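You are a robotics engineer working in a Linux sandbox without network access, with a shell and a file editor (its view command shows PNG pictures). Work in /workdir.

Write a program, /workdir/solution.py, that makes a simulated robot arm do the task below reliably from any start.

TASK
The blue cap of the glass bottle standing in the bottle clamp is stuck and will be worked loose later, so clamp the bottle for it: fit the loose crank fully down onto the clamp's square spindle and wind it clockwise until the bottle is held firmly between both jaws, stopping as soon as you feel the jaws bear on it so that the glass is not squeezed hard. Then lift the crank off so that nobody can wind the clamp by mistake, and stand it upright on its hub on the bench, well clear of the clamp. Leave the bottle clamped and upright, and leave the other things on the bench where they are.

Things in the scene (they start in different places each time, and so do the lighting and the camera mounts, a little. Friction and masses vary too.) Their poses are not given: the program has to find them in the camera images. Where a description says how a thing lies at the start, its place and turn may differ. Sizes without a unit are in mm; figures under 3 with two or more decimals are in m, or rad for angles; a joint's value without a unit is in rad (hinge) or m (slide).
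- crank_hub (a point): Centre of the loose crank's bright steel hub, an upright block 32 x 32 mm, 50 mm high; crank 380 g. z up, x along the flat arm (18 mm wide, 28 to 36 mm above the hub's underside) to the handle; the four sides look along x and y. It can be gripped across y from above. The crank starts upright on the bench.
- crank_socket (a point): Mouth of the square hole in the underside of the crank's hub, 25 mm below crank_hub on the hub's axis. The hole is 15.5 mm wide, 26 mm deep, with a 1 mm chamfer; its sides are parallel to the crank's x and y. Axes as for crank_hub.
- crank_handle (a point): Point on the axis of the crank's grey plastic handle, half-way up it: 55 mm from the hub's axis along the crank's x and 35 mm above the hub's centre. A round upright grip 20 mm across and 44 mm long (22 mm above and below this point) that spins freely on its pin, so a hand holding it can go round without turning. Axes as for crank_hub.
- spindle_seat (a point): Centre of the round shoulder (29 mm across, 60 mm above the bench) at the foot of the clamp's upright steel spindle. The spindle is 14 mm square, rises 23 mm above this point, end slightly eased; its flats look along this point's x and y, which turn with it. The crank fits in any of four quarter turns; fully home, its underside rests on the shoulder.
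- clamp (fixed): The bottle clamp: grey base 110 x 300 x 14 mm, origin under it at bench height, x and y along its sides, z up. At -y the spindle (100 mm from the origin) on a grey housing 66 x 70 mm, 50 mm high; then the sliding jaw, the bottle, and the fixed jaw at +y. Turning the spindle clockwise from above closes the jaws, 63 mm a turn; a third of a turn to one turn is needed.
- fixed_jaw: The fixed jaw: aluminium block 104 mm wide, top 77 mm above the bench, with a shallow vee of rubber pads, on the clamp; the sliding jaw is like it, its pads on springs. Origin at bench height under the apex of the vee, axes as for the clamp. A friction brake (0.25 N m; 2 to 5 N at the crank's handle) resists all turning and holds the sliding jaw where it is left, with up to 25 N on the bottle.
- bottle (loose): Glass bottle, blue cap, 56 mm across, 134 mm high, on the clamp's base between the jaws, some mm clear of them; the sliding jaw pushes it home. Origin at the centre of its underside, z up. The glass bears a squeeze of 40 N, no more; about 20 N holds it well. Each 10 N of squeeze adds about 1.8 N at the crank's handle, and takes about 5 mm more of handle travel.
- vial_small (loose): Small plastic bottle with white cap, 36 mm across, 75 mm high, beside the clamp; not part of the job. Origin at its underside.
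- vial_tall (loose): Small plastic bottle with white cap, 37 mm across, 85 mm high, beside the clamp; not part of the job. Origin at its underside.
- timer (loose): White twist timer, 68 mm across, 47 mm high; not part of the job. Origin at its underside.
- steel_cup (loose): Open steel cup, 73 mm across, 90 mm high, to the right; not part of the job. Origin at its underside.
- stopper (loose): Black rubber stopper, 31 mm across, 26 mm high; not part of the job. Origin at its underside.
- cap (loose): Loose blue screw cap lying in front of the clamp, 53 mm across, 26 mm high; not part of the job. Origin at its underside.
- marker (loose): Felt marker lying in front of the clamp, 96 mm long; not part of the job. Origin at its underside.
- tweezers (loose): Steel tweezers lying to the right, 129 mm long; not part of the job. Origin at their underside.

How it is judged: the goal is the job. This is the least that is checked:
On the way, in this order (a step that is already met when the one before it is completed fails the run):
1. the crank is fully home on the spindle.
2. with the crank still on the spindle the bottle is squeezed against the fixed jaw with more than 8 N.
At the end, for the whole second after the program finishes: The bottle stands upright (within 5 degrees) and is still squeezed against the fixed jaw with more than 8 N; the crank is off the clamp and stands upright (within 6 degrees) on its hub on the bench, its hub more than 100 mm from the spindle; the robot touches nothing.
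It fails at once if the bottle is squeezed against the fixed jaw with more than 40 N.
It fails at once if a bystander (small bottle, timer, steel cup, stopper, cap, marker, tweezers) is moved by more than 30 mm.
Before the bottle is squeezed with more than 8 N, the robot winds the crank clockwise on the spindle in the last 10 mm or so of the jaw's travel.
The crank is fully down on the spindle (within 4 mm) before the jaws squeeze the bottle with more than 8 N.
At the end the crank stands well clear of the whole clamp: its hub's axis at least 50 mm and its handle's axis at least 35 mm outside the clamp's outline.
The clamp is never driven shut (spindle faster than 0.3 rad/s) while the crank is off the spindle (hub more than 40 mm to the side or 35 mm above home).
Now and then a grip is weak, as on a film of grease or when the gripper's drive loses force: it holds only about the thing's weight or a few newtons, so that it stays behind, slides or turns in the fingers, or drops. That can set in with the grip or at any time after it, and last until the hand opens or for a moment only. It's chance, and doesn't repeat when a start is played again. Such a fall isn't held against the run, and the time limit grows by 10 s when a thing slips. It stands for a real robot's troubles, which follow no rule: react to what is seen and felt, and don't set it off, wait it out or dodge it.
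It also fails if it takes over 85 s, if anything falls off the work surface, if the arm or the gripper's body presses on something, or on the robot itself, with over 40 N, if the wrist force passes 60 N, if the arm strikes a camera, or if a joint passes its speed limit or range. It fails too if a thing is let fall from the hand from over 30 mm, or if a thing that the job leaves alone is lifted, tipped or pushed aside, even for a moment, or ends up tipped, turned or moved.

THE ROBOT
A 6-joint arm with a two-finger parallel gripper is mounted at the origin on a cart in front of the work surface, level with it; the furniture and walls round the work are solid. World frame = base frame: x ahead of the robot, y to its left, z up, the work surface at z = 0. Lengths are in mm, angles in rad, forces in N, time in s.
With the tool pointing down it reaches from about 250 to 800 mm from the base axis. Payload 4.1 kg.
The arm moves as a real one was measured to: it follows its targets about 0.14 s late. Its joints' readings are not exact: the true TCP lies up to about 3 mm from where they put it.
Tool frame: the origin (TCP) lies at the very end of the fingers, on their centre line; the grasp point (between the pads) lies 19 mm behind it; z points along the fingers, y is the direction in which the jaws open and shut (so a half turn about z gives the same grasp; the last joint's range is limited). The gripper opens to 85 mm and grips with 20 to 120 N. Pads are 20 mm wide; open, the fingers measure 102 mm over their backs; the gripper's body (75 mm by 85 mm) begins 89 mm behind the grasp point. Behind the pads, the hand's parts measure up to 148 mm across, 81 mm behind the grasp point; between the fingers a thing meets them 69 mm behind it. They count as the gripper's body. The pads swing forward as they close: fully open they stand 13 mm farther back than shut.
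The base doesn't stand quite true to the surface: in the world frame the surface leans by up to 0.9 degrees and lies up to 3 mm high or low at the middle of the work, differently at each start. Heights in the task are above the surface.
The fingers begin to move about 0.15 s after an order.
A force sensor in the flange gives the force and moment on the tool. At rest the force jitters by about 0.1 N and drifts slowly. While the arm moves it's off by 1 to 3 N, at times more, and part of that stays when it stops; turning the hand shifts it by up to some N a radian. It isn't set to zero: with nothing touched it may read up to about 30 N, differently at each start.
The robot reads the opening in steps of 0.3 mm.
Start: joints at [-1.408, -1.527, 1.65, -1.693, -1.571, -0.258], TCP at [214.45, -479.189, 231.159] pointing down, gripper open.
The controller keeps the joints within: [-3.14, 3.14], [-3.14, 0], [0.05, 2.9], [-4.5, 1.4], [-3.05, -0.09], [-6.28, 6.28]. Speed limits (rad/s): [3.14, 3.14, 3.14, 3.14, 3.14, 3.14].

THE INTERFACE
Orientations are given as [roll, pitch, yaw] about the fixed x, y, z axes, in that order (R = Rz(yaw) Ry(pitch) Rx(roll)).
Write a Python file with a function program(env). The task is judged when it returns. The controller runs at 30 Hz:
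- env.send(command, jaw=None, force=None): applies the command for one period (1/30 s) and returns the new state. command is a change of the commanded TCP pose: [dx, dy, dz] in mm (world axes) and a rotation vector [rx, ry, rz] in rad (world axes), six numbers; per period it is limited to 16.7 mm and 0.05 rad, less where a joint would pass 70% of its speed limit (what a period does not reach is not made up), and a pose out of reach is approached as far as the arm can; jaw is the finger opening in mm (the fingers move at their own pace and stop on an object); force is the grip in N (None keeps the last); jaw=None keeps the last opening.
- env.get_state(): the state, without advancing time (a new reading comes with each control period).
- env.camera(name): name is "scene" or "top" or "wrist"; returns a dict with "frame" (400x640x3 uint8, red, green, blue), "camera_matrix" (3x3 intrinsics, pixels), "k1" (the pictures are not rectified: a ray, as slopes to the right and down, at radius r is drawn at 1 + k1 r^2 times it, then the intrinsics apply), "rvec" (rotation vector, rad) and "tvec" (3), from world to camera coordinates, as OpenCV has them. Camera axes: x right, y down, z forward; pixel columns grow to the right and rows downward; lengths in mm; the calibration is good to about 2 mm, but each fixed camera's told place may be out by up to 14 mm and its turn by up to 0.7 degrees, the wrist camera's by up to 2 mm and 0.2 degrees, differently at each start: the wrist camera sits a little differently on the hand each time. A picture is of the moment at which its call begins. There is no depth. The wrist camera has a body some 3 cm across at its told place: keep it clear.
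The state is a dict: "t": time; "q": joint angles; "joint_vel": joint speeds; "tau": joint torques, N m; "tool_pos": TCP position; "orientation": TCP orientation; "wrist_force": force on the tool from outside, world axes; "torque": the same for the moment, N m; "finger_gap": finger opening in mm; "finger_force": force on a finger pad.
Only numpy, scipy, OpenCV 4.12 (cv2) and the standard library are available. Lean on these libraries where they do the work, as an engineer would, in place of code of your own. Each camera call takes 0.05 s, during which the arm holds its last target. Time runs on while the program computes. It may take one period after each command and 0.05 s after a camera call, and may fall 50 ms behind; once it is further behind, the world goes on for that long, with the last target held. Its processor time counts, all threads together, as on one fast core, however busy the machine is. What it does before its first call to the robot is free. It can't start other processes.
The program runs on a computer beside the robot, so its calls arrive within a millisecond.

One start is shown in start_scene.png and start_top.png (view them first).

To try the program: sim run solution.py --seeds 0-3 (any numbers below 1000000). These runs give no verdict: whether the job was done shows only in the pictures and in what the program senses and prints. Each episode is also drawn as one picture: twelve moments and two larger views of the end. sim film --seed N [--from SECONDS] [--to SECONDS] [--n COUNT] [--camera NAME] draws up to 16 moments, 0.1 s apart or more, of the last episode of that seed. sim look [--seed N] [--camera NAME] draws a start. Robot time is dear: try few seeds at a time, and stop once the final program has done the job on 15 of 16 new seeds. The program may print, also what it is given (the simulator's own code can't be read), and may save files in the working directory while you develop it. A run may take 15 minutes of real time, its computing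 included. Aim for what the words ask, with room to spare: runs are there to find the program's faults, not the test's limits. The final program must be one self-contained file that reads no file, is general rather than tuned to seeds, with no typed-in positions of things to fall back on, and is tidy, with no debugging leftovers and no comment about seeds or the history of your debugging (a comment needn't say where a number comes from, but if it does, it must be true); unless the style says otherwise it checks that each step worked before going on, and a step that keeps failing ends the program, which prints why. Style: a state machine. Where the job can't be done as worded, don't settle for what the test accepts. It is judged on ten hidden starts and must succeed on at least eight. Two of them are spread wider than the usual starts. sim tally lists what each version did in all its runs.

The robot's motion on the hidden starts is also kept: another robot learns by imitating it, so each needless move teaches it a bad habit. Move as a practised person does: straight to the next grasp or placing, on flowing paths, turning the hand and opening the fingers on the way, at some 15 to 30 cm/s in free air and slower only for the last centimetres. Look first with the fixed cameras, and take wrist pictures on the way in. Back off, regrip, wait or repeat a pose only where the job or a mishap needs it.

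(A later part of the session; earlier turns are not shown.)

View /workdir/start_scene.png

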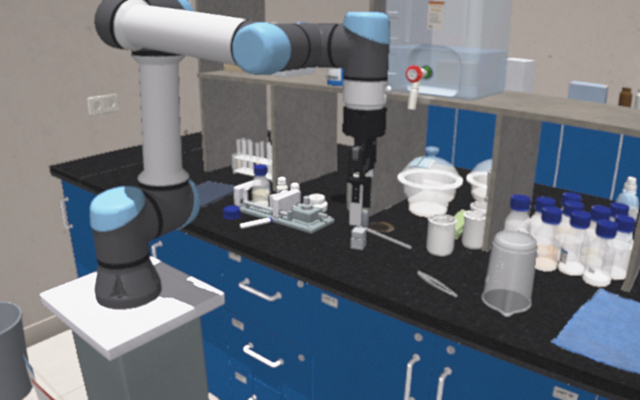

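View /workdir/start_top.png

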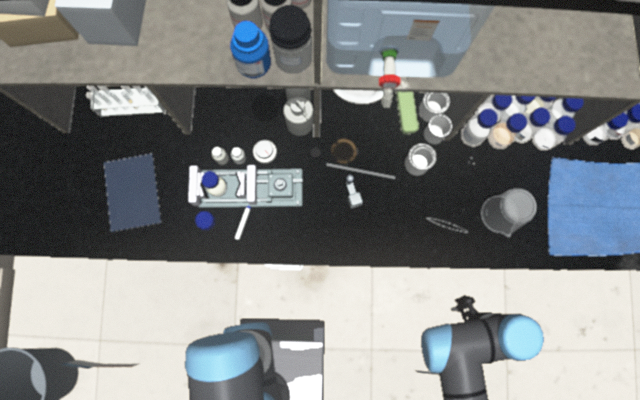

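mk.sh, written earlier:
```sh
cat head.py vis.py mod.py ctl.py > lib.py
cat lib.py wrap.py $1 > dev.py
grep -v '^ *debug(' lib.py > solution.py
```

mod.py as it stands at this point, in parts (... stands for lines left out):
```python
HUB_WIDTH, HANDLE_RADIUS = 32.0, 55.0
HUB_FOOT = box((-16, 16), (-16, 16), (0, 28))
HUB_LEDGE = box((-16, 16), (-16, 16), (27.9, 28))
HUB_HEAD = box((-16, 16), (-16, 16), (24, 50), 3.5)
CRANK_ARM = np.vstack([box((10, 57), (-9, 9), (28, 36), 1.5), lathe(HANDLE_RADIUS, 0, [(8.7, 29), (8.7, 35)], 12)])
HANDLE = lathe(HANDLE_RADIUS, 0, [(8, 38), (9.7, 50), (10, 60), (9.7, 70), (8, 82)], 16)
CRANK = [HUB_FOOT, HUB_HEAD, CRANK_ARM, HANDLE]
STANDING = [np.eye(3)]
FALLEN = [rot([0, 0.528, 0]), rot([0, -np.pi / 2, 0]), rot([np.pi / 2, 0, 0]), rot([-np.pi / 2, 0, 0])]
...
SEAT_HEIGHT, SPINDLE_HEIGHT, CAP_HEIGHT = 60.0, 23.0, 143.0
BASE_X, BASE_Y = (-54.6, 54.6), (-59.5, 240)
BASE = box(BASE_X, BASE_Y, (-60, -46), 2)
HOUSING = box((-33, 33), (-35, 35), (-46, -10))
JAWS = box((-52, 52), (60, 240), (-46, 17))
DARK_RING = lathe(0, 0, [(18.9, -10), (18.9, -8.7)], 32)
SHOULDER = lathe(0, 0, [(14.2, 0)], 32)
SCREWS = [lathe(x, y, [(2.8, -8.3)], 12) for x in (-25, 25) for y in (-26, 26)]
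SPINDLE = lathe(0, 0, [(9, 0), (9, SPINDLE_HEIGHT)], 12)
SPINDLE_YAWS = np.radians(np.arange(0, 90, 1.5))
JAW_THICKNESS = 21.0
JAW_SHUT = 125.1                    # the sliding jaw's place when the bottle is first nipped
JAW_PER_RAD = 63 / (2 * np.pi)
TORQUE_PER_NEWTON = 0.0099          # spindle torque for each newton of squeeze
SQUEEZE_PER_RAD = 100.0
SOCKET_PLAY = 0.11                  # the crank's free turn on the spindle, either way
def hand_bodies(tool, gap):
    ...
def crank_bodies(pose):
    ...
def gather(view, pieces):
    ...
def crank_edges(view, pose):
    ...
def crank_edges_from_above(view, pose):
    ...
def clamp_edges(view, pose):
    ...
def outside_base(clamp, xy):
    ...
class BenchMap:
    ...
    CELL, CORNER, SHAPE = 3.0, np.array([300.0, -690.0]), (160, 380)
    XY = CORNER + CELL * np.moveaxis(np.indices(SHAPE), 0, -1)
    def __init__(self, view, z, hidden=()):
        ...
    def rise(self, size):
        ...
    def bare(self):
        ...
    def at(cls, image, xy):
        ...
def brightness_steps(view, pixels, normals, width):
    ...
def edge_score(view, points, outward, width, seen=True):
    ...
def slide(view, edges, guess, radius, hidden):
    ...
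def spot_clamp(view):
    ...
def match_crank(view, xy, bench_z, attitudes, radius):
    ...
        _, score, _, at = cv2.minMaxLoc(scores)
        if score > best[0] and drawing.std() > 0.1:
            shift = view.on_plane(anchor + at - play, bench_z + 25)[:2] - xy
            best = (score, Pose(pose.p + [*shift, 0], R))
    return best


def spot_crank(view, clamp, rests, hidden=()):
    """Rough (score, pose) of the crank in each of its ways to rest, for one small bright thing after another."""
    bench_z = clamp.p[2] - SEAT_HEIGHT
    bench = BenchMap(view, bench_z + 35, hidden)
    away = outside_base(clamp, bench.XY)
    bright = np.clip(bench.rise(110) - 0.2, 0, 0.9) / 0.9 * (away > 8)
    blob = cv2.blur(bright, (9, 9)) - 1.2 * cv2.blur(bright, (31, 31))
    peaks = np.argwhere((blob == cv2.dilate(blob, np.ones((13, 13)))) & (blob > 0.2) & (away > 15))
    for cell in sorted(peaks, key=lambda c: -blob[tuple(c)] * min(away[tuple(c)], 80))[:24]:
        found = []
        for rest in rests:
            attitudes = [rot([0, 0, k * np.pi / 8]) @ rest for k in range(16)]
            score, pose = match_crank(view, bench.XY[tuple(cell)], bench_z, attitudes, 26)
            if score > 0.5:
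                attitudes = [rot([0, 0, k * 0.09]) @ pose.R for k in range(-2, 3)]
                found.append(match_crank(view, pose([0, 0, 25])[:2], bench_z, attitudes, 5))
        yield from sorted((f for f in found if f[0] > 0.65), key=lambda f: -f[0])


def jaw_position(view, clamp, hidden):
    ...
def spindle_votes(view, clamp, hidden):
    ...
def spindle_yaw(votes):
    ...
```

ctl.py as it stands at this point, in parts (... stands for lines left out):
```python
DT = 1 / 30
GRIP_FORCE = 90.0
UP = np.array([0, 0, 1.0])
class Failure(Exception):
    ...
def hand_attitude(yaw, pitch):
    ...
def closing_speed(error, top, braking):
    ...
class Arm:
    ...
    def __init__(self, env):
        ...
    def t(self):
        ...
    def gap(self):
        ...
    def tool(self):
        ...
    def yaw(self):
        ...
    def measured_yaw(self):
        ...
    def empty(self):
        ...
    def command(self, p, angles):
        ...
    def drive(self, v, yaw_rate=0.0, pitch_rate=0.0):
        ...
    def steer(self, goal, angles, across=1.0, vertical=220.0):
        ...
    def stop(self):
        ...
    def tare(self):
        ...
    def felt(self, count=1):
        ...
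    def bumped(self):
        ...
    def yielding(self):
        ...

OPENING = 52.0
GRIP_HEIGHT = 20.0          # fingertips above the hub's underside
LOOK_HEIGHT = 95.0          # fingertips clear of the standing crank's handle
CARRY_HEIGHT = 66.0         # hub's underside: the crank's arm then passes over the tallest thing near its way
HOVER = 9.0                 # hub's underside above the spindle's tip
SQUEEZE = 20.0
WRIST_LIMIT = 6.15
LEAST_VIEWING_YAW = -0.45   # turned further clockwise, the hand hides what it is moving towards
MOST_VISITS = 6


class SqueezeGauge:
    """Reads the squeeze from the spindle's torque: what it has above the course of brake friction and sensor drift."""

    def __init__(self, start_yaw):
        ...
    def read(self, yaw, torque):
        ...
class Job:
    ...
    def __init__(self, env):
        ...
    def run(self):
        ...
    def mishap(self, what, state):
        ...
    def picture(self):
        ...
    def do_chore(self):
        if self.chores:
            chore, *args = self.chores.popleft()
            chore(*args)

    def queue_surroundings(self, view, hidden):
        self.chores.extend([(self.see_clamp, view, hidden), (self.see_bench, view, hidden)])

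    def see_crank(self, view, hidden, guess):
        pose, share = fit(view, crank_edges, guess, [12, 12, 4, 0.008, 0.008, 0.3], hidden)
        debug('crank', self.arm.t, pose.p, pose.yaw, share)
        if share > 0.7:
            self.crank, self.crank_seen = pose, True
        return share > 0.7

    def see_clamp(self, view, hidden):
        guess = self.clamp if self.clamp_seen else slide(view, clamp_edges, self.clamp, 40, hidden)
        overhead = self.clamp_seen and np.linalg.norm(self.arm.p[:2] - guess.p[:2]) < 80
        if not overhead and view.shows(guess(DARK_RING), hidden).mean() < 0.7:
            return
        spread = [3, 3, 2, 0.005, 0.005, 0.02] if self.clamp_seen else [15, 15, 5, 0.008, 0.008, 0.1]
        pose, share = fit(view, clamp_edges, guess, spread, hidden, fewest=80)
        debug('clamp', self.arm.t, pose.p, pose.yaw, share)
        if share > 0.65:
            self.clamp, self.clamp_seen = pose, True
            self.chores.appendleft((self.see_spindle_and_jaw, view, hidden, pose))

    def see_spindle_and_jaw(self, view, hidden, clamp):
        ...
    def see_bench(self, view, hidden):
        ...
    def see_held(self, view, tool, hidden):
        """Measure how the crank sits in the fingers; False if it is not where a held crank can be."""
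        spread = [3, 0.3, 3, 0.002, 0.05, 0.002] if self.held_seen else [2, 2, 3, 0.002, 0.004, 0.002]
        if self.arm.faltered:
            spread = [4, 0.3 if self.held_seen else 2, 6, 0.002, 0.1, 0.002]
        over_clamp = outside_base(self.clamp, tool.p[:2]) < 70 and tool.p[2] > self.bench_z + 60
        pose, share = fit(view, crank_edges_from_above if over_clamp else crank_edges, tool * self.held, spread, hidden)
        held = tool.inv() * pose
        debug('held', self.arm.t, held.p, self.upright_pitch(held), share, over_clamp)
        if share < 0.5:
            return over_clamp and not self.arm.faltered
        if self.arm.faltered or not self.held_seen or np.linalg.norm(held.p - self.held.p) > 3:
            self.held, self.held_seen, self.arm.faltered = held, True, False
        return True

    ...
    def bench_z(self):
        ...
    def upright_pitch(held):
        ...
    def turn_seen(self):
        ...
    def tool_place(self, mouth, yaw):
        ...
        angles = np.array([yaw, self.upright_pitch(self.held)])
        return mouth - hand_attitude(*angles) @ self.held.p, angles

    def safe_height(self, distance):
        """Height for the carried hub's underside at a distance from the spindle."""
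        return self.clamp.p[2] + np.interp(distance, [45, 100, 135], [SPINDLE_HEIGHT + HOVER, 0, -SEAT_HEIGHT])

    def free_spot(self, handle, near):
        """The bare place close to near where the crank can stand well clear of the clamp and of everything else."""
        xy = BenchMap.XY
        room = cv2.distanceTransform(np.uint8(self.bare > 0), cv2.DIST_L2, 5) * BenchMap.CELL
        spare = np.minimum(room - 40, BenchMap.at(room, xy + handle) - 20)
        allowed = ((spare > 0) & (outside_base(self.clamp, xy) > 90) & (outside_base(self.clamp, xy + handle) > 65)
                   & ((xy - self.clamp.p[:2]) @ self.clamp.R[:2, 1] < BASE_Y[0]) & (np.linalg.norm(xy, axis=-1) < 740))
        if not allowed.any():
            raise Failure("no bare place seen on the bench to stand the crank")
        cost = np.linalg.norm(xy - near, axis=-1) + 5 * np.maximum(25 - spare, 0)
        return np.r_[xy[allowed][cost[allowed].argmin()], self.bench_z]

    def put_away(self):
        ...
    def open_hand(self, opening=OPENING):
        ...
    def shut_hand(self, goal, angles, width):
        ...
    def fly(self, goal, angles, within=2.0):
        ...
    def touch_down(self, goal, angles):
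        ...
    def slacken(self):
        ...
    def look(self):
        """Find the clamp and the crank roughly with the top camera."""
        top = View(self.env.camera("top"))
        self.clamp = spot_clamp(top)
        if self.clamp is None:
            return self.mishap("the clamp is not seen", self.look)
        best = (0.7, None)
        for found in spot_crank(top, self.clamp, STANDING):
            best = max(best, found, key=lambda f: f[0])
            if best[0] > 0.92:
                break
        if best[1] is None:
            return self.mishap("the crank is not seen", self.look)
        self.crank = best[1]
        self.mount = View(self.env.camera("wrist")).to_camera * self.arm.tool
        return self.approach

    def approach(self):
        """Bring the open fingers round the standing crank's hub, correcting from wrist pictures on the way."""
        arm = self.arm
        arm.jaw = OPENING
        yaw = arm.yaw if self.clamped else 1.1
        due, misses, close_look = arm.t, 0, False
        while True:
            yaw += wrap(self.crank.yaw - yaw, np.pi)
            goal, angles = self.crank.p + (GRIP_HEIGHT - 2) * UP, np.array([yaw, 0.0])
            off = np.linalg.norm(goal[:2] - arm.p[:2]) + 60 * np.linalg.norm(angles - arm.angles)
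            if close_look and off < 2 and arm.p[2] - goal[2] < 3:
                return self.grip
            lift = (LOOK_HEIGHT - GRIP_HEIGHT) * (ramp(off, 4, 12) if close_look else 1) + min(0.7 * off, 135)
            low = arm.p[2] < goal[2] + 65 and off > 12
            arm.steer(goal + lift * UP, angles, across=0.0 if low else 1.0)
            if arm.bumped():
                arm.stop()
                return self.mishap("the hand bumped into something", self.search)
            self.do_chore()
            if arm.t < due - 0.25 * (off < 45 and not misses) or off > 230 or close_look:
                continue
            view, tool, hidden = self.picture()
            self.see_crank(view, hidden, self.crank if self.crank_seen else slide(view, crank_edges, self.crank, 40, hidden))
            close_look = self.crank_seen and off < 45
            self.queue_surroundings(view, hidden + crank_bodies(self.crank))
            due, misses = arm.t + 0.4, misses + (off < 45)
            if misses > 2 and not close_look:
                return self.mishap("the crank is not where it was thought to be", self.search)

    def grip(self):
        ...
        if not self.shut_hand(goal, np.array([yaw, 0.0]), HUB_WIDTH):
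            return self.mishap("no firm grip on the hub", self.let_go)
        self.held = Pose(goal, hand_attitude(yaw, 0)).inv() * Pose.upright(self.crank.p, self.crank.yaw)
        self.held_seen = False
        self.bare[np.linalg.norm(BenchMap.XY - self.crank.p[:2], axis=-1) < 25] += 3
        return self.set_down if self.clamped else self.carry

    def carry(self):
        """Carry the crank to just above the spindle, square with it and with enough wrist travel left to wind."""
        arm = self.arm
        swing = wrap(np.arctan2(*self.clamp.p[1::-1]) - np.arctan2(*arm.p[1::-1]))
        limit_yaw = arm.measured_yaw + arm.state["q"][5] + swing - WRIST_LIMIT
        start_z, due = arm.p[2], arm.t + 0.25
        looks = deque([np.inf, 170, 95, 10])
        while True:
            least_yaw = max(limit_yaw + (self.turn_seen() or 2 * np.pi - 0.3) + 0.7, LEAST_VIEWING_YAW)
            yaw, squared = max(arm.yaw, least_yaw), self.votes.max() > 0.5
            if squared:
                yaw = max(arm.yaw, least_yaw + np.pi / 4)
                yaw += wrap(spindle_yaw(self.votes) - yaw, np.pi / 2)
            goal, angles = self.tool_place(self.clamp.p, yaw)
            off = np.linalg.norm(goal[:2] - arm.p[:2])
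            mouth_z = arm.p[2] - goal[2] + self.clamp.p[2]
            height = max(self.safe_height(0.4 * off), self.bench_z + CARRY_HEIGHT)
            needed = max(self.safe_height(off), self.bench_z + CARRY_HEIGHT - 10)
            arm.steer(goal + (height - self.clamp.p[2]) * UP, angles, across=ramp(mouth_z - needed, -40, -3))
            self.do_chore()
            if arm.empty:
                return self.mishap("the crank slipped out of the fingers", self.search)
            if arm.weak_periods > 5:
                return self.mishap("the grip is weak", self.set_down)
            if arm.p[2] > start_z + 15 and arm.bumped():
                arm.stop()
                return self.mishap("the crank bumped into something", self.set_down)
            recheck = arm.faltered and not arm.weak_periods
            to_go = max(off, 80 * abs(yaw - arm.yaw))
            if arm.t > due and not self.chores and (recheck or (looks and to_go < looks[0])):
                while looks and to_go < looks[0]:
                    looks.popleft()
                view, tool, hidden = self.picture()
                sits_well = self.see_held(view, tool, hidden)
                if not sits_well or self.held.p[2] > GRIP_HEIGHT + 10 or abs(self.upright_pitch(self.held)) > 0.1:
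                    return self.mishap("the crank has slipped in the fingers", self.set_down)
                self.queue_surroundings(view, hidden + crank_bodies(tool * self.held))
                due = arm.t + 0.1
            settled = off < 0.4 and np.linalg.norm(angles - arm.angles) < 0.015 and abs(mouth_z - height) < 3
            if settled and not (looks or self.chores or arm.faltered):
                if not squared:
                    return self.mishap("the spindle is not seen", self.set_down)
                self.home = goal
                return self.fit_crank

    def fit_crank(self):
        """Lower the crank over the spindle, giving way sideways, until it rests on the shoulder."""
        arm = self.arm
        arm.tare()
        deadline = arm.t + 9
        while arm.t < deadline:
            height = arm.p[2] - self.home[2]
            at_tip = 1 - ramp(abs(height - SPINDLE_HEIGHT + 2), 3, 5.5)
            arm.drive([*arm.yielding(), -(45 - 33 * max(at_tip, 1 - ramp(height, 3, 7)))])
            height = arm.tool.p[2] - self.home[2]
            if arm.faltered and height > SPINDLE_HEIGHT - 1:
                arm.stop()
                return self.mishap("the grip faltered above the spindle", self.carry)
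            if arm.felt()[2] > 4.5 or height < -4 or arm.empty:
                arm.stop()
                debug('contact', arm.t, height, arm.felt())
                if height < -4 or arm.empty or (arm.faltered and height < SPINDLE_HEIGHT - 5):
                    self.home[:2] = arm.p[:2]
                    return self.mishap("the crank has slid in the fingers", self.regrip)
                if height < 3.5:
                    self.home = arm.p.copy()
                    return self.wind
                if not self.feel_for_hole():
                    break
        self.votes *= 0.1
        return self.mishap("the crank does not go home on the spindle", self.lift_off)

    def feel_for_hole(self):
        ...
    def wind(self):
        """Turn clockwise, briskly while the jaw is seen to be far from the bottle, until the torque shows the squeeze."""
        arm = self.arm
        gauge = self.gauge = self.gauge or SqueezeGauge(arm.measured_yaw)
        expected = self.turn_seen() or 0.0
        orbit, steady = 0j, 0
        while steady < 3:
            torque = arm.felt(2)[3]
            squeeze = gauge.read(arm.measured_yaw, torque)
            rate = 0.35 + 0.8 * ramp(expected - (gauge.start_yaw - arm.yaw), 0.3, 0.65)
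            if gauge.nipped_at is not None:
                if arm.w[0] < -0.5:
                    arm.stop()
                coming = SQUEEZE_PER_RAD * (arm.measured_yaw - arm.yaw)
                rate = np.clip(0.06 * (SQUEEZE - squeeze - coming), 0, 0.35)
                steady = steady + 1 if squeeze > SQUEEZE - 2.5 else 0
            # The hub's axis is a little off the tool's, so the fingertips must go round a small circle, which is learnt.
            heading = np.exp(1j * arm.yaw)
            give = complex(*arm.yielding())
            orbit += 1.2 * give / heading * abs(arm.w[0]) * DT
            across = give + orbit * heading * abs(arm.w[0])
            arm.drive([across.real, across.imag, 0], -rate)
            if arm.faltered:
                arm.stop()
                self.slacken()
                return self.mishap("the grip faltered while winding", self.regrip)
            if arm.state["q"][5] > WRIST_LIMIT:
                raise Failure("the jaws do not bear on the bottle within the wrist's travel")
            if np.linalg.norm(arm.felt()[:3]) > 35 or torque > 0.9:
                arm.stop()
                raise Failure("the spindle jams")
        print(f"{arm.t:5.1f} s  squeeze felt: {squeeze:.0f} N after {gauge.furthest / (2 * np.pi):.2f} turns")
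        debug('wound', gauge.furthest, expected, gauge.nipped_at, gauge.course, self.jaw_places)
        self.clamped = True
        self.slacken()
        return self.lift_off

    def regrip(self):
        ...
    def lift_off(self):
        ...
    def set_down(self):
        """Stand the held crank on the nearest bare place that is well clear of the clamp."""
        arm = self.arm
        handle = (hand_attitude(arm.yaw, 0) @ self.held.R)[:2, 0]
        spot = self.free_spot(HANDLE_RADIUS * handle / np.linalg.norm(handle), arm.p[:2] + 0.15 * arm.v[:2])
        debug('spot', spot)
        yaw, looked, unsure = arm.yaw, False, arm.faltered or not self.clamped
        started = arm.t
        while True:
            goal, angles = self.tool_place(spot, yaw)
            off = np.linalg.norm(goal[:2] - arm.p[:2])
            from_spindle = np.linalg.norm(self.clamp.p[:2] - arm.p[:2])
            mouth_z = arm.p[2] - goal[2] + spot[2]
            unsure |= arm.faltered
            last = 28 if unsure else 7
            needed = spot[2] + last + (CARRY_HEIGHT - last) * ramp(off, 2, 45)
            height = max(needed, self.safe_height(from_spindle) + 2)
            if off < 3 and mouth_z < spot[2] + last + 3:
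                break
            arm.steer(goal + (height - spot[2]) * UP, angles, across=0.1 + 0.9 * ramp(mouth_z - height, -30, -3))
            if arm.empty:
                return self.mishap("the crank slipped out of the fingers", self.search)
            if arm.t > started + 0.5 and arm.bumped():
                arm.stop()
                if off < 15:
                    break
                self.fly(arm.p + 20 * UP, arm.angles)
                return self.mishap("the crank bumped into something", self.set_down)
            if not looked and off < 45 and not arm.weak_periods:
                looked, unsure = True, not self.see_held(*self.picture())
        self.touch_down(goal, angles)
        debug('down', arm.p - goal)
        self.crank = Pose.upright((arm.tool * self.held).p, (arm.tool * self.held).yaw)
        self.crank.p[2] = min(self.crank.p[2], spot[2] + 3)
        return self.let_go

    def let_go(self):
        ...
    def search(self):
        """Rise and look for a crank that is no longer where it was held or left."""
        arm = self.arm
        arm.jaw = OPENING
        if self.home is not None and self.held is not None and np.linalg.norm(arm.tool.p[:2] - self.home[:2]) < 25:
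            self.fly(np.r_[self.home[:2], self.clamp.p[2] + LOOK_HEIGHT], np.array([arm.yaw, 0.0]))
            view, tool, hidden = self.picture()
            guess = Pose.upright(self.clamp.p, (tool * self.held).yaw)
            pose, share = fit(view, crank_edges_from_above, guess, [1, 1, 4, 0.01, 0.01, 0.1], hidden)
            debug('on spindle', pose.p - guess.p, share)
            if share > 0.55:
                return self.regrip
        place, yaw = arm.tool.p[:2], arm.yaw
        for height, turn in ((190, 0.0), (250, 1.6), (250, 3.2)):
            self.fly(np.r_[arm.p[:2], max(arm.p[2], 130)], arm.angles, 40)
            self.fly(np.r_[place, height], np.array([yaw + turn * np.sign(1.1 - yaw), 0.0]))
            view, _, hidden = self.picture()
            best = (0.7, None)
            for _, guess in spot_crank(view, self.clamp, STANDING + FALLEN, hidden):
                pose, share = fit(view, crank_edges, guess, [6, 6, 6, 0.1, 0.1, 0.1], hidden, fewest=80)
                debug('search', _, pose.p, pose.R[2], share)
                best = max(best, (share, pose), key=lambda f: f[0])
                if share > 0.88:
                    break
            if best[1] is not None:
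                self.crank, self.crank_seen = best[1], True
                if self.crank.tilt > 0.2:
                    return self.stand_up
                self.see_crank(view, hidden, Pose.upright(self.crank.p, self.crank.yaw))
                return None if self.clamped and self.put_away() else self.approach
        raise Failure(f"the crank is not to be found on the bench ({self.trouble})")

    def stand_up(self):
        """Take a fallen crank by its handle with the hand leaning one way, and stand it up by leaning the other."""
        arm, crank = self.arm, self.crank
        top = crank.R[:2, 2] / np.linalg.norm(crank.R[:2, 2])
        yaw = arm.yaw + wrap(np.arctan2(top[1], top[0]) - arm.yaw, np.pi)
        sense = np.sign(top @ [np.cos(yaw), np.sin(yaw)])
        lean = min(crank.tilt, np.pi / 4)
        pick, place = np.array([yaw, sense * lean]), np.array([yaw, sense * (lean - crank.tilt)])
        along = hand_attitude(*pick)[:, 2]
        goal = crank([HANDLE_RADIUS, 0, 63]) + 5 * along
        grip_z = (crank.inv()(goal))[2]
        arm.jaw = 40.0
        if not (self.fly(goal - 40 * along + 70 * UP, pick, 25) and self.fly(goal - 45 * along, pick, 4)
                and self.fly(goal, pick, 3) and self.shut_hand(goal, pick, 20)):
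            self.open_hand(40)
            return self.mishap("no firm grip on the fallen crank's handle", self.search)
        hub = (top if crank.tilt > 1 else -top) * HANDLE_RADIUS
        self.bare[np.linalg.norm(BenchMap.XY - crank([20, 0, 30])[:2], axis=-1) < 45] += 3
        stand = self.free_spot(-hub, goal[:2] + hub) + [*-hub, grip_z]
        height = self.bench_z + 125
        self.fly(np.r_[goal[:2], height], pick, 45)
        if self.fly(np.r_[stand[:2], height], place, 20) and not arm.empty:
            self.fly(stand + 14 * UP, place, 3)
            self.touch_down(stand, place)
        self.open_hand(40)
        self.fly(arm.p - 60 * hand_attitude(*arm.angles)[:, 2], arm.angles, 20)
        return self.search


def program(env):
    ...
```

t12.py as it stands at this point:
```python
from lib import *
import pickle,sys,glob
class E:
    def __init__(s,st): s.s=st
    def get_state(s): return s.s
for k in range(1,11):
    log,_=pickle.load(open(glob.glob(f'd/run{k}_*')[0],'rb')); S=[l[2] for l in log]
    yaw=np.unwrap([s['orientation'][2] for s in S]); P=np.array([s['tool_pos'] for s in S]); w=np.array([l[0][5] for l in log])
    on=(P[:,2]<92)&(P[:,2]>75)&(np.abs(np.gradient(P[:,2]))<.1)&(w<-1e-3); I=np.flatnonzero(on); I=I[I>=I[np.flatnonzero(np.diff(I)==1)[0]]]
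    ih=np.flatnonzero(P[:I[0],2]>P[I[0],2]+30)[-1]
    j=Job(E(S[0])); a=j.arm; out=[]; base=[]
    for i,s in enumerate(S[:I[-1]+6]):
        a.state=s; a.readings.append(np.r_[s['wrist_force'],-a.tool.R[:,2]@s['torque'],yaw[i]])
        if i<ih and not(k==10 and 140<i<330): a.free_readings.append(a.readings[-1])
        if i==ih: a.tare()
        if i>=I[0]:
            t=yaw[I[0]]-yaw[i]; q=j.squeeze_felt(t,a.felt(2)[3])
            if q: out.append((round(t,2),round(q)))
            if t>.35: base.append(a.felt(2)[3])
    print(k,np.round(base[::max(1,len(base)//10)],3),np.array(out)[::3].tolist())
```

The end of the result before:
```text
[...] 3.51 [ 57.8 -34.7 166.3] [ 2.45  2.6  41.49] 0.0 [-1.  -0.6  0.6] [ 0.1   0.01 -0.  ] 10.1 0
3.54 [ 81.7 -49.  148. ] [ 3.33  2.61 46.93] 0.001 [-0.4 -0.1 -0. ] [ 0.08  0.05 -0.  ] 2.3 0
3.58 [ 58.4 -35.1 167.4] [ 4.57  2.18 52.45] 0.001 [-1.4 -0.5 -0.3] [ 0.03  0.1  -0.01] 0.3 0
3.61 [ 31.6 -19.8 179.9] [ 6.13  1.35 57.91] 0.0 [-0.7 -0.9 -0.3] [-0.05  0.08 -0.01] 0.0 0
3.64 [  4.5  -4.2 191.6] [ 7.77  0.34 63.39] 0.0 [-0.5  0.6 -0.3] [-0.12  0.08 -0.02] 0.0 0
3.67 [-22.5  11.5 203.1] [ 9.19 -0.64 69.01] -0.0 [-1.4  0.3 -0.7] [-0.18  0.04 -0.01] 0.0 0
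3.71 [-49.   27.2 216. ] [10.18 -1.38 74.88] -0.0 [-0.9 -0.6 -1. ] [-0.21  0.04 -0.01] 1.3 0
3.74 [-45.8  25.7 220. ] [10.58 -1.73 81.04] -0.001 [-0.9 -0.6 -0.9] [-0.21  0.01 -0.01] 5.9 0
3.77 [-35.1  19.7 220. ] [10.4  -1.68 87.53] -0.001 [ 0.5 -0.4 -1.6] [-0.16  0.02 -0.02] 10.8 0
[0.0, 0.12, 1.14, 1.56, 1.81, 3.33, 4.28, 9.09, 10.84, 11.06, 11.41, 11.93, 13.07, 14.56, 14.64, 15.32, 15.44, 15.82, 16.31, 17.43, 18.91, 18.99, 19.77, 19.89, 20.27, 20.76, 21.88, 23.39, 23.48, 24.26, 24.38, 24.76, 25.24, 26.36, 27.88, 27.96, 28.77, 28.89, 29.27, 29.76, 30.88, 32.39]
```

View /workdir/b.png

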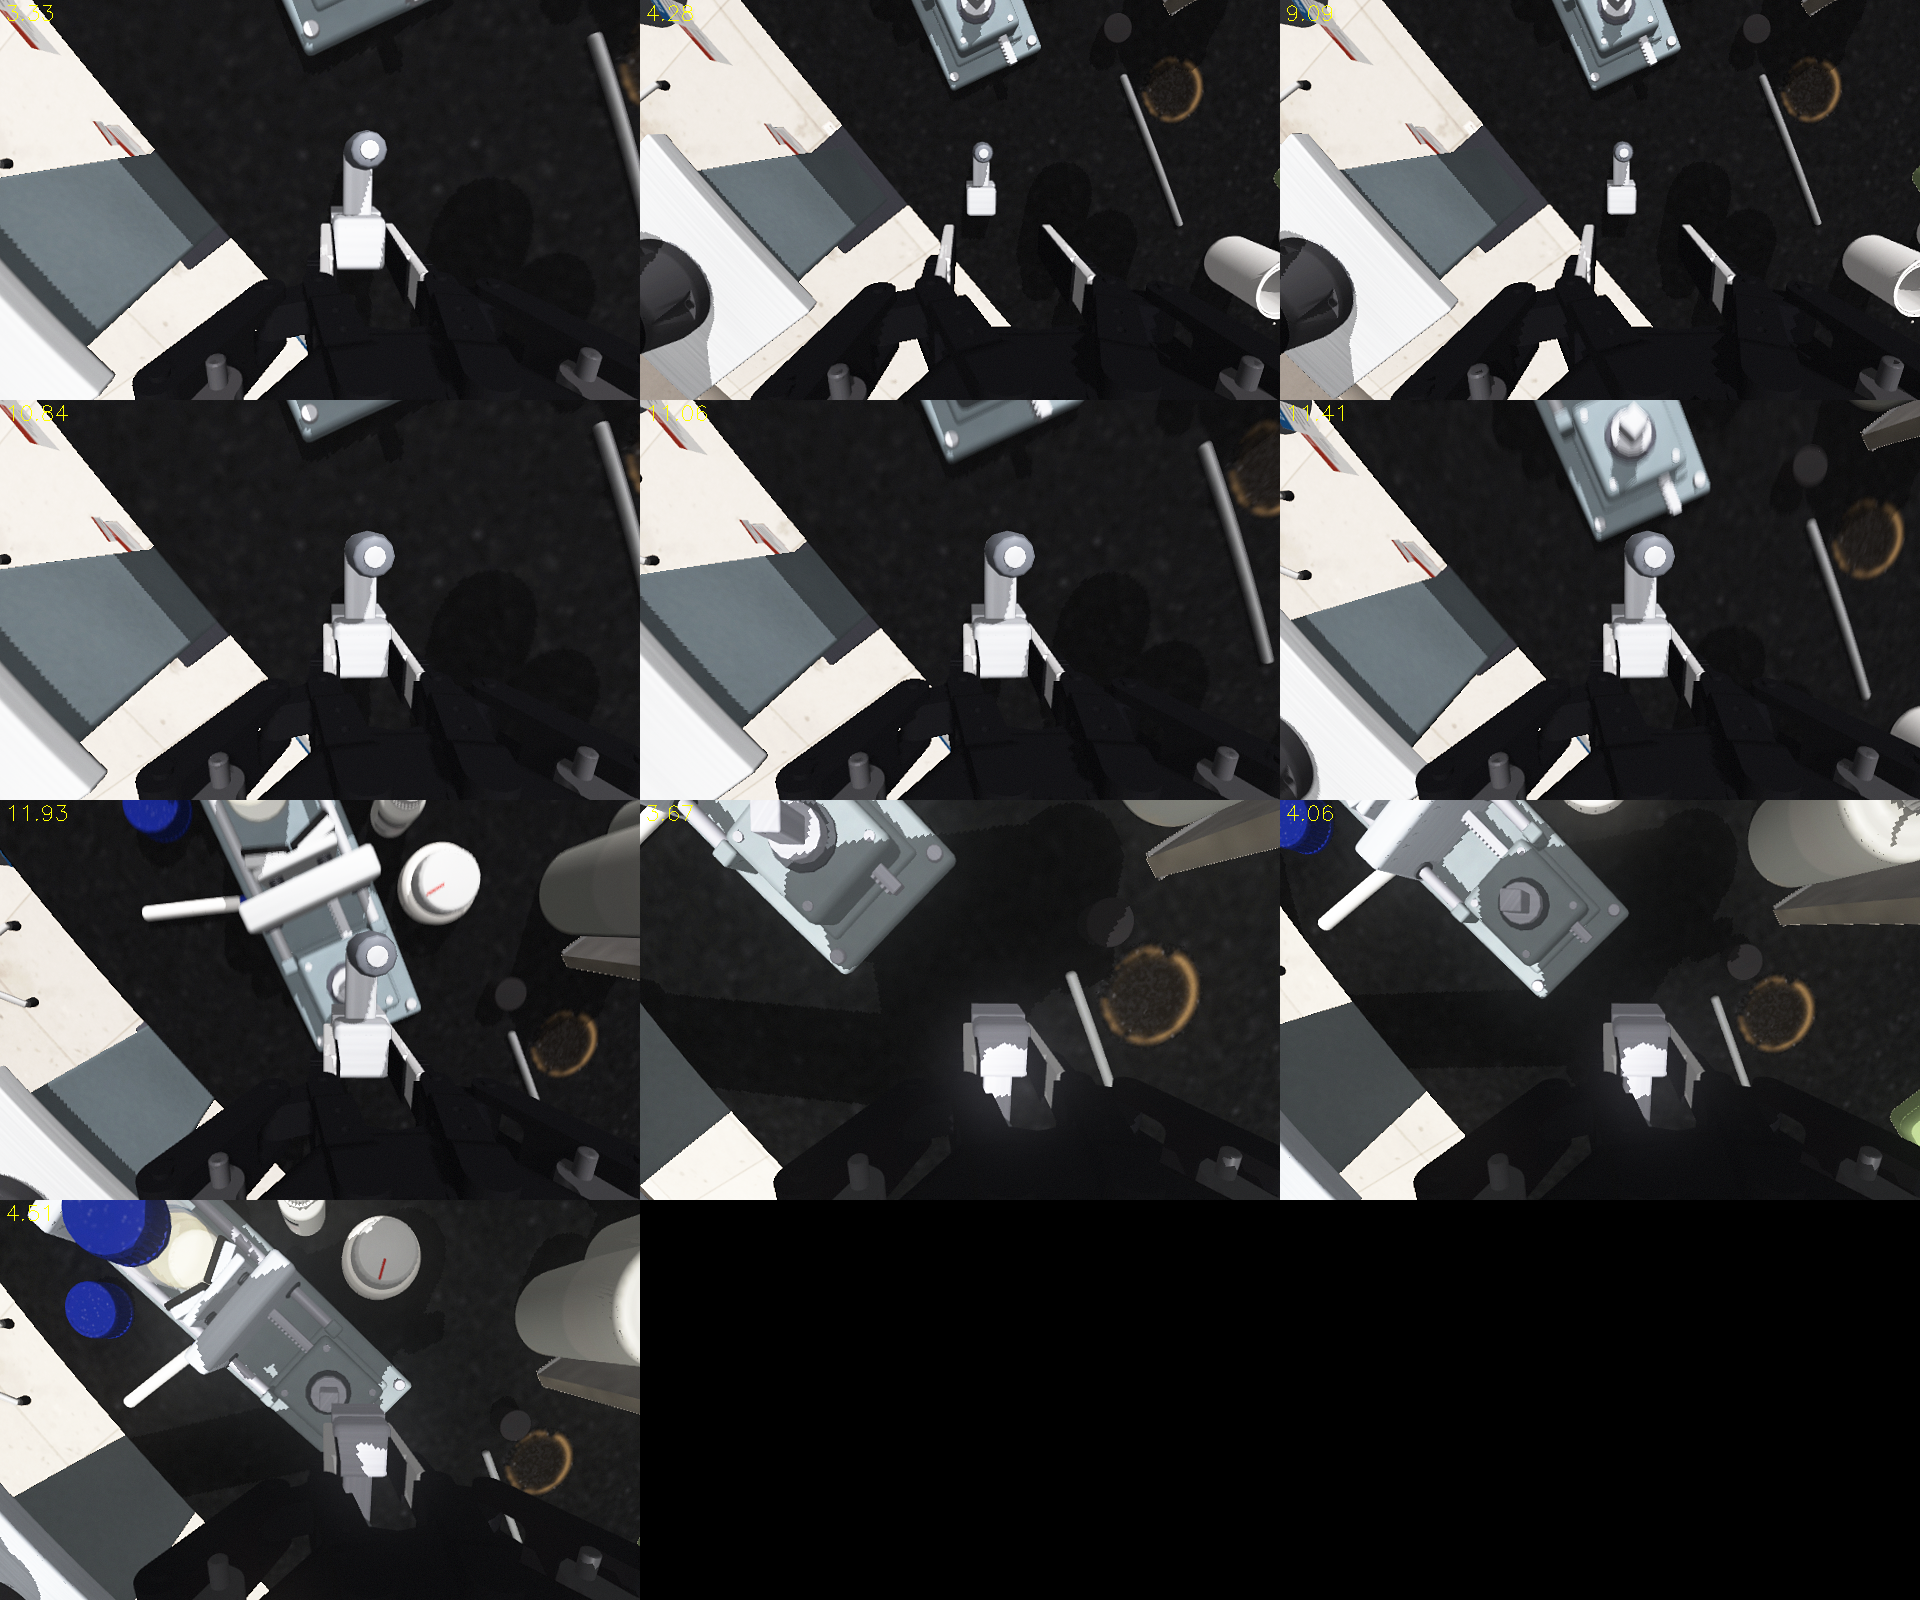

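```bash
cd /workdir; python3 - <<'E'
s=open('mod.py').read()
s=s.replace('def spot_crank(view, clamp, rests, hidden=()):','def spot_crank(view, clamp, rests, hidden=(), near=None):')
s=s.replace('''    for cell in sorted(peaks, key=lambda c: -blob[tuple(c)] * min(away[tuple(c)], 80))[:24]:''','''    if near is None:
        peaks = sorted(peaks, key=lambda c: -blob[tuple(c)] * min(away[tuple(c)], 80))[:24]
    else:
        peaks = sorted(peaks, key=lambda c: np.linalg.norm(bench.XY[tuple(c)] - near))[:5]
    for cell in peaks:''')
open('mod.py','w').write(s)
s=open('ctl.py').read()
s=s.replace('''    def see_crank(self, view, hidden, guess):''','''    def see_crank(self, view, hidden, guess, least_share=0.72):''').replace('''        if share > 0.7:
            self.crank, self.crank_seen = pose, True
        return share > 0.7''','''        if share > least_share:
            self.crank, self.crank_seen = pose, True
        return share > least_share''')
s=s.replace('''            self.see_crank(view, hidden, self.crank if self.crank_seen else slide(view, crank_edges, self.crank, 40, hidden))
            close_look = self.crank_seen and off < 45
''','''            guess = self.crank if self.crank_seen else slide(view, crank_edges, self.crank, 40, hidden)
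            close_look = self.see_crank(view, hidden, guess, 0.6) and off < 45
''').replace("misses > 2 and","misses > 3 and")
s=s.replace("        if share > 0.65:\n            self.clamp","        if share > 0.58:\n            self.clamp")
s=s.replace('''            best = (0.7, None)
            for _, guess in spot_crank(view, self.clamp, STANDING + FALLEN, hidden):''','''            best = (0.7, None)
            for _, guess in spot_crank(view, self.clamp, STANDING + FALLEN, hidden, near=place):''').replace("if share > 0.88:","if share > 0.82:").replace("((190, 0.0), (250, 1.6), (250, 3.2))","((160, 0.0), (240, 1.6), (240, 3.2))")
a=s.index('    def carry'); b=s.index('    def fit_crank')
s=s[:a]+'''    def carry(self):
        """Carry the crank to just above the spindle, square with it and with enough wrist travel left to wind."""
        arm = self.arm
        swing = wrap(np.arctan2(*self.clamp.p[1::-1]) - np.arctan2(*arm.p[1::-1]))
        limit_yaw = arm.measured_yaw + arm.state["q"][5] + swing - WRIST_LIMIT
        start, due, blind_looks, aimed = arm.p, arm.t + 0.25, 0, False
        while True:
            least_yaw = max(limit_yaw + (self.turn_seen() or 2 * np.pi - 0.3) + 0.7, LEAST_VIEWING_YAW)
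            squared = self.votes.max() > 0.7
            yaw = max(arm.yaw, least_yaw + np.pi / 4 * squared)
            yaw += wrap(spindle_yaw(self.votes) - yaw, np.pi / 2) if squared else 0.0
            home, angles = self.tool_place(self.clamp.p, yaw)
            viewpoints = home - VIEWPOINTS @ hand_attitude(yaw, 0).T
            goal = home if squared else min(viewpoints, key=lambda p: np.linalg.norm(p - start))
            off = np.linalg.norm(home[:2] - arm.p[:2])
            mouth_z = arm.p[2] - home[2] + self.clamp.p[2]
            height = max(self.safe_height(0.4 * off), self.bench_z + CARRY_HEIGHT)
            needed = max(self.safe_height(off), self.bench_z + CARRY_HEIGHT - 10)
            arm.steer(goal + (height - self.clamp.p[2]) * UP, angles, across=ramp(mouth_z - needed, -40, -3))
            self.do_chore()
            if arm.empty:
                return self.mishap("the crank slipped out of the fingers", self.search)
            if arm.weak_periods > 3:
                return self.mishap("the grip is weak", self.set_down)
            if arm.p[2] > start[2] + 15 and arm.bumped():
                arm.stop()
                return self.mishap("the crank bumped into something", self.set_down)
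            if self.chores or arm.weak_periods or arm.t < due:
                continue
            to_go = max(off, 80 * abs(yaw - arm.yaw))
            if aimed and not arm.faltered and to_go < 0.8 and off < 0.4 and abs(mouth_z - height) < 3:
                self.home = home
                return self.fit_crank
            x, y, _ = arm.tool.inv()(self.clamp.p)
            spindle_in_view = self.votes.max() < 1.3 and -40 < x < 125 and abs(y) < 190 and off > 45
            if arm.faltered or not self.held_seen or spindle_in_view or (squared and not aimed and to_go < 8):
                view, tool, hidden = self.picture()
                sits_well = self.see_held(view, tool, hidden)
                if not sits_well or self.held.p[2] > GRIP_HEIGHT + 10 or abs(self.upright_pitch(self.held)) > 0.1:
                    return self.mishap("the crank has slipped in the fingers", self.set_down)
                self.queue_surroundings(view, hidden + crank_bodies(tool * self.held))
                aimed, blind_looks = to_go < 8, blind_looks + (not squared)
                due = arm.t + (0 if aimed else 0.25)
                if blind_looks > 12:
                    return self.mishap("the spindle is not seen", self.set_down)

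'''+s[b:]
s=s.replace("WRIST_LIMIT = 6.15\n","VIEWPOINTS = np.array([[35.0, -55, 0], [95, -15, 0], [40, 75, 0]])   # where the spindle shows past the held crank\nWRIST_LIMIT = 6.15\n")
s=s.replace('''        if share < 0.5:
            return over_clamp and not self.arm.faltered
''','''        if share < 0.5:
            return over_clamp and self.held_seen and not self.arm.faltered
''')
s=s.replace('''        expected = self.turn_seen() or 0.0
''','''        expected = self.turn_seen()
''').replace("rate = 0.35 + 0.8 * ramp(expected - (gauge.start_yaw - arm.yaw), 0.3, 0.65)","rate = 0.35 + 0.8 * ramp(expected - (gauge.start_yaw - arm.yaw), 0.3, 0.65) if expected else 0.6")
s=s.replace('''    def free_spot(self, handle, near):
        """The bare place close to near where the crank can stand well clear of the clamp and of everything else."""''','''    def free_spot(self, handle, near, clearance):
        """The bare place close to near where the crank can stand, its hub at least clearance from the clamp."""''').replace('''(outside_base(self.clamp, xy) > 90) & (outside_base(self.clamp, xy + handle) > 65)
                   & (''','''(outside_base(self.clamp, xy) > clearance)
                   & (outside_base(self.clamp, xy + handle) > clearance - 25)
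                   & (''').replace("self.free_spot(-hub, goal[:2] + hub)","self.free_spot(-hub, goal[:2] + hub, 90)")
s=s.replace('''        spot = self.free_spot(HANDLE_RADIUS * handle / np.linalg.norm(handle), arm.p[:2] + 0.15 * arm.v[:2])
''','''        handle *= HANDLE_RADIUS / np.linalg.norm(handle)
        near = arm.p[:2] + 0.15 * arm.v[:2]
        if arm.faltered and np.linalg.norm(near - self.crank.p[:2]) < 20:
            spot = self.crank.p.copy()
        else:
            spot = self.free_spot(handle, near, 90 if self.clamped else 50)
''').replace('''"""Stand the held crank on the nearest bare place that is well clear of the clamp."""''','''"""Stand the held crank on the nearest bare place: for good if the bottle is clamped, else to grip it anew."""''').replace("if off < 3 and mouth_z < spot[2] + last + 3:","if off < (8 if unsure else 3) and mouth_z < spot[2] + last + 3:")
open('ctl.py','w').write(s)
E
sh mk.sh; cat > t13.py <<'E'
import lib
from lib import *
import pickle,glob
def tool(s): return Pose(s['tool_pos'],Rotation.from_euler('xyz',s['orientation']).as_matrix())
def jaw(view,clamp,hidden,sat,width):
    places = np.arange(50, 115, 0.5); scores=[]
    for side in (-1, 1):
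        edge = np.broadcast_arrays(np.linspace(-45, 45, 19), places[:, None] + side * JAW_THICKNESS / 2, 16.5)
        points = clamp(np.stack(edge, -1)); px=view.project(points); seen=(sample(view.mask(hidden), px) == 0)&view.contains(px,3)
        n=view.project(points+side*clamp.R[:,1])-px; n/=np.linalg.norm(n,axis=-1,keepdims=True)
        d=sample(view.log,px-width*n)-sample(view.log,px+width*n)
        scores.append((np.clip(d/sat,-1,1)*seen).mean(1))
    score = cv2.GaussianBlur(np.sqrt(np.maximum(scores, 0).prod(0)), (0, 0), 2).ravel()
    k=score.argmax(); return '%5.1f %.2f/%.2f'%(places[k],score[k],score[abs(places-places[k])>4].max())
for k in list(range(2,18)):
    log,pics=pickle.load(open(glob.glob(f'd/run{k}_*')[0],'rb')); cl=spot_clamp(View(pics[0][2])); print(k)
    ps=[p for p in pics if p[1]['finger_gap']<33 and p[1]['t']<(12.5 if k==17 else 6.5)][-2:]
    for n,s,c in ps:
        v=View(c);T=tool(s);H=hand_bodies(T,32)+[T(box((-16,16),(-16,16),(-30,21)))]
        p,sh=fit(v,clamp_edges,slide(v,clamp_edges,cl,40,H),[15,15,5,.008,.008,.1],H)
        print('   %.2f'%sh,*[jaw(v,p,H,*a)+' |' for a in ((.4,1.5),(.2,1.5),(.12,1.5),(.2,2.2))])
E
python3 t13.py
```

```text
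2
   0.92  90.5 0.84/0.06 |  90.5 0.92/0.07 |  90.5 0.94/0.09 |  90.5 0.97/0.12 |
   0.86  90.0 0.80/0.10 |  90.0 0.88/0.15 |  90.0 0.91/0.20 |  90.0 0.93/0.17 |
3
   0.88  88.5 0.62/0.02 |  88.5 0.70/0.04 |  88.5 0.73/0.04 |  88.5 0.75/0.03 |
   0.72  88.5 0.81/0.21 |  88.5 0.89/0.28 |  88.5 0.92/0.32 |  88.5 0.95/0.40 |
4
   0.88  88.5 0.16/0.02 |  88.5 0.17/0.03 |  88.0 0.18/0.04 |  88.0 0.19/0.04 |
   0.97  89.0 0.84/0.04 |  89.0 0.90/0.07 |  89.0 0.93/0.09 |  89.0 0.94/0.09 |
5
   0.98  74.5 0.63/0.09 |  75.0 0.71/0.12 |  74.5 0.75/0.10 |  75.0 0.77/0.10 |
   0.98  75.0 0.80/0.06 |  74.5 0.87/0.07 |  74.5 0.90/0.11 |  74.5 0.92/0.07 |
6
   0.86  50.0 0.00/0.00 |  50.0 0.00/0.00 |  50.0 0.00/0.00 |  50.0 0.00/0.00 |
   0.71  98.5 0.79/0.09 |  98.5 0.85/0.12 |  98.5 0.88/0.13 |  98.5 0.92/0.11 |
7
   0.92  50.0 0.00/0.00 |  50.0 0.00/0.00 |  50.0 0.00/0.00 |  50.0 0.00/0.00 |
   0.98  81.0 0.81/0.19 |  81.0 0.87/0.29 |  81.0 0.89/0.38 |  81.0 0.92/0.37 |
8
   0.97  95.5 0.47/0.05 |  95.5 0.57/0.04 |  95.5 0.61/0.05 |  95.5 0.63/0.04 |
   0.99  95.5 0.81/0.07 |  95.5 0.89/0.11 |  95.5 0.92/0.14 |  95.5 0.94/0.11 |
9
   0.85  52.0 0.02/0.00 |  51.5 0.03/0.00 |  51.5 0.04/0.00 |  51.0 0.06/0.00 |
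   0.68  92.0 0.76/0.10 |  91.5 0.88/0.16 |  91.5 0.92/0.22 |  91.5 0.93/0.22 |
10
   0.98  82.5 0.68/0.04 |  82.5 0.89/0.07 |  82.5 0.94/0.11 |  82.5 0.96/0.10 |
   0.94  83.0 0.51/0.10 |  83.0 0.78/0.13 |  83.0 0.86/0.12 |  83.0 0.90/0.15 |
11
   0.93  50.0 0.00/0.00 |  50.0 0.00/0.00 |  50.0 0.00/0.00 |  50.0 0.00/0.00 |
   0.68  98.5 0.80/0.11 |  98.5 0.87/0.16 |  98.0 0.89/0.19 |  98.5 0.93/0.21 |
12
   0.96  74.5 0.69/0.01 |  74.5 0.78/0.03 |  75.0 0.82/0.02 |  74.5 0.84/0.03 |
   0.97  75.0 0.79/0.07 |  74.5 0.87/0.08 |  74.5 0.89/0.10 |  74.5 0.93/0.10 |
13
   0.99  82.5 0.64/0.02 |  82.5 0.85/0.04 |  82.5 0.89/0.06 |  82.5 0.91/0.05 |
   0.97  82.5 0.27/0.10 |  83.0 0.43/0.12 |  82.5 0.48/0.12 |  83.0 0.49/0.14 |
14
   0.95  81.0 0.09/0.00 |  81.0 0.10/0.01 |  81.0 0.10/0.02 |  80.5 0.12/0.00 |
   1.00  82.5 0.81/0.05 |  82.5 0.87/0.05 |  82.5 0.90/0.05 |  82.5 0.92/0.03 |
15
   0.94  75.0 0.33/0.01 |  75.0 0.44/0.02 |  75.0 0.48/0.03 |  75.0 0.49/0.03 |
   0.94  75.5 0.71/0.03 |  75.5 0.84/0.05 |  75.0 0.89/0.06 |  75.0 0.92/0.07 |
16
   0.97  89.0 0.31/0.02 |  89.0 0.39/0.03 |  89.0 0.40/0.04 |  89.0 0.41/0.03 |
   0.98  89.5 0.40/0.05 |  89.5 0.62/0.05 |  89.5 0.76/0.07 |  89.5 0.77/0.06 |
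17
   0.67  50.0 0.00/0.00 |  50.0 0.00/0.00 |  50.0 0.00/0.00 |  50.0 0.00/0.00 |
   0.66  78.0 0.86/0.05 |  78.0 0.94/0.07 |  77.5 0.96/0.10 |  78.0 0.96/0.09 |
```

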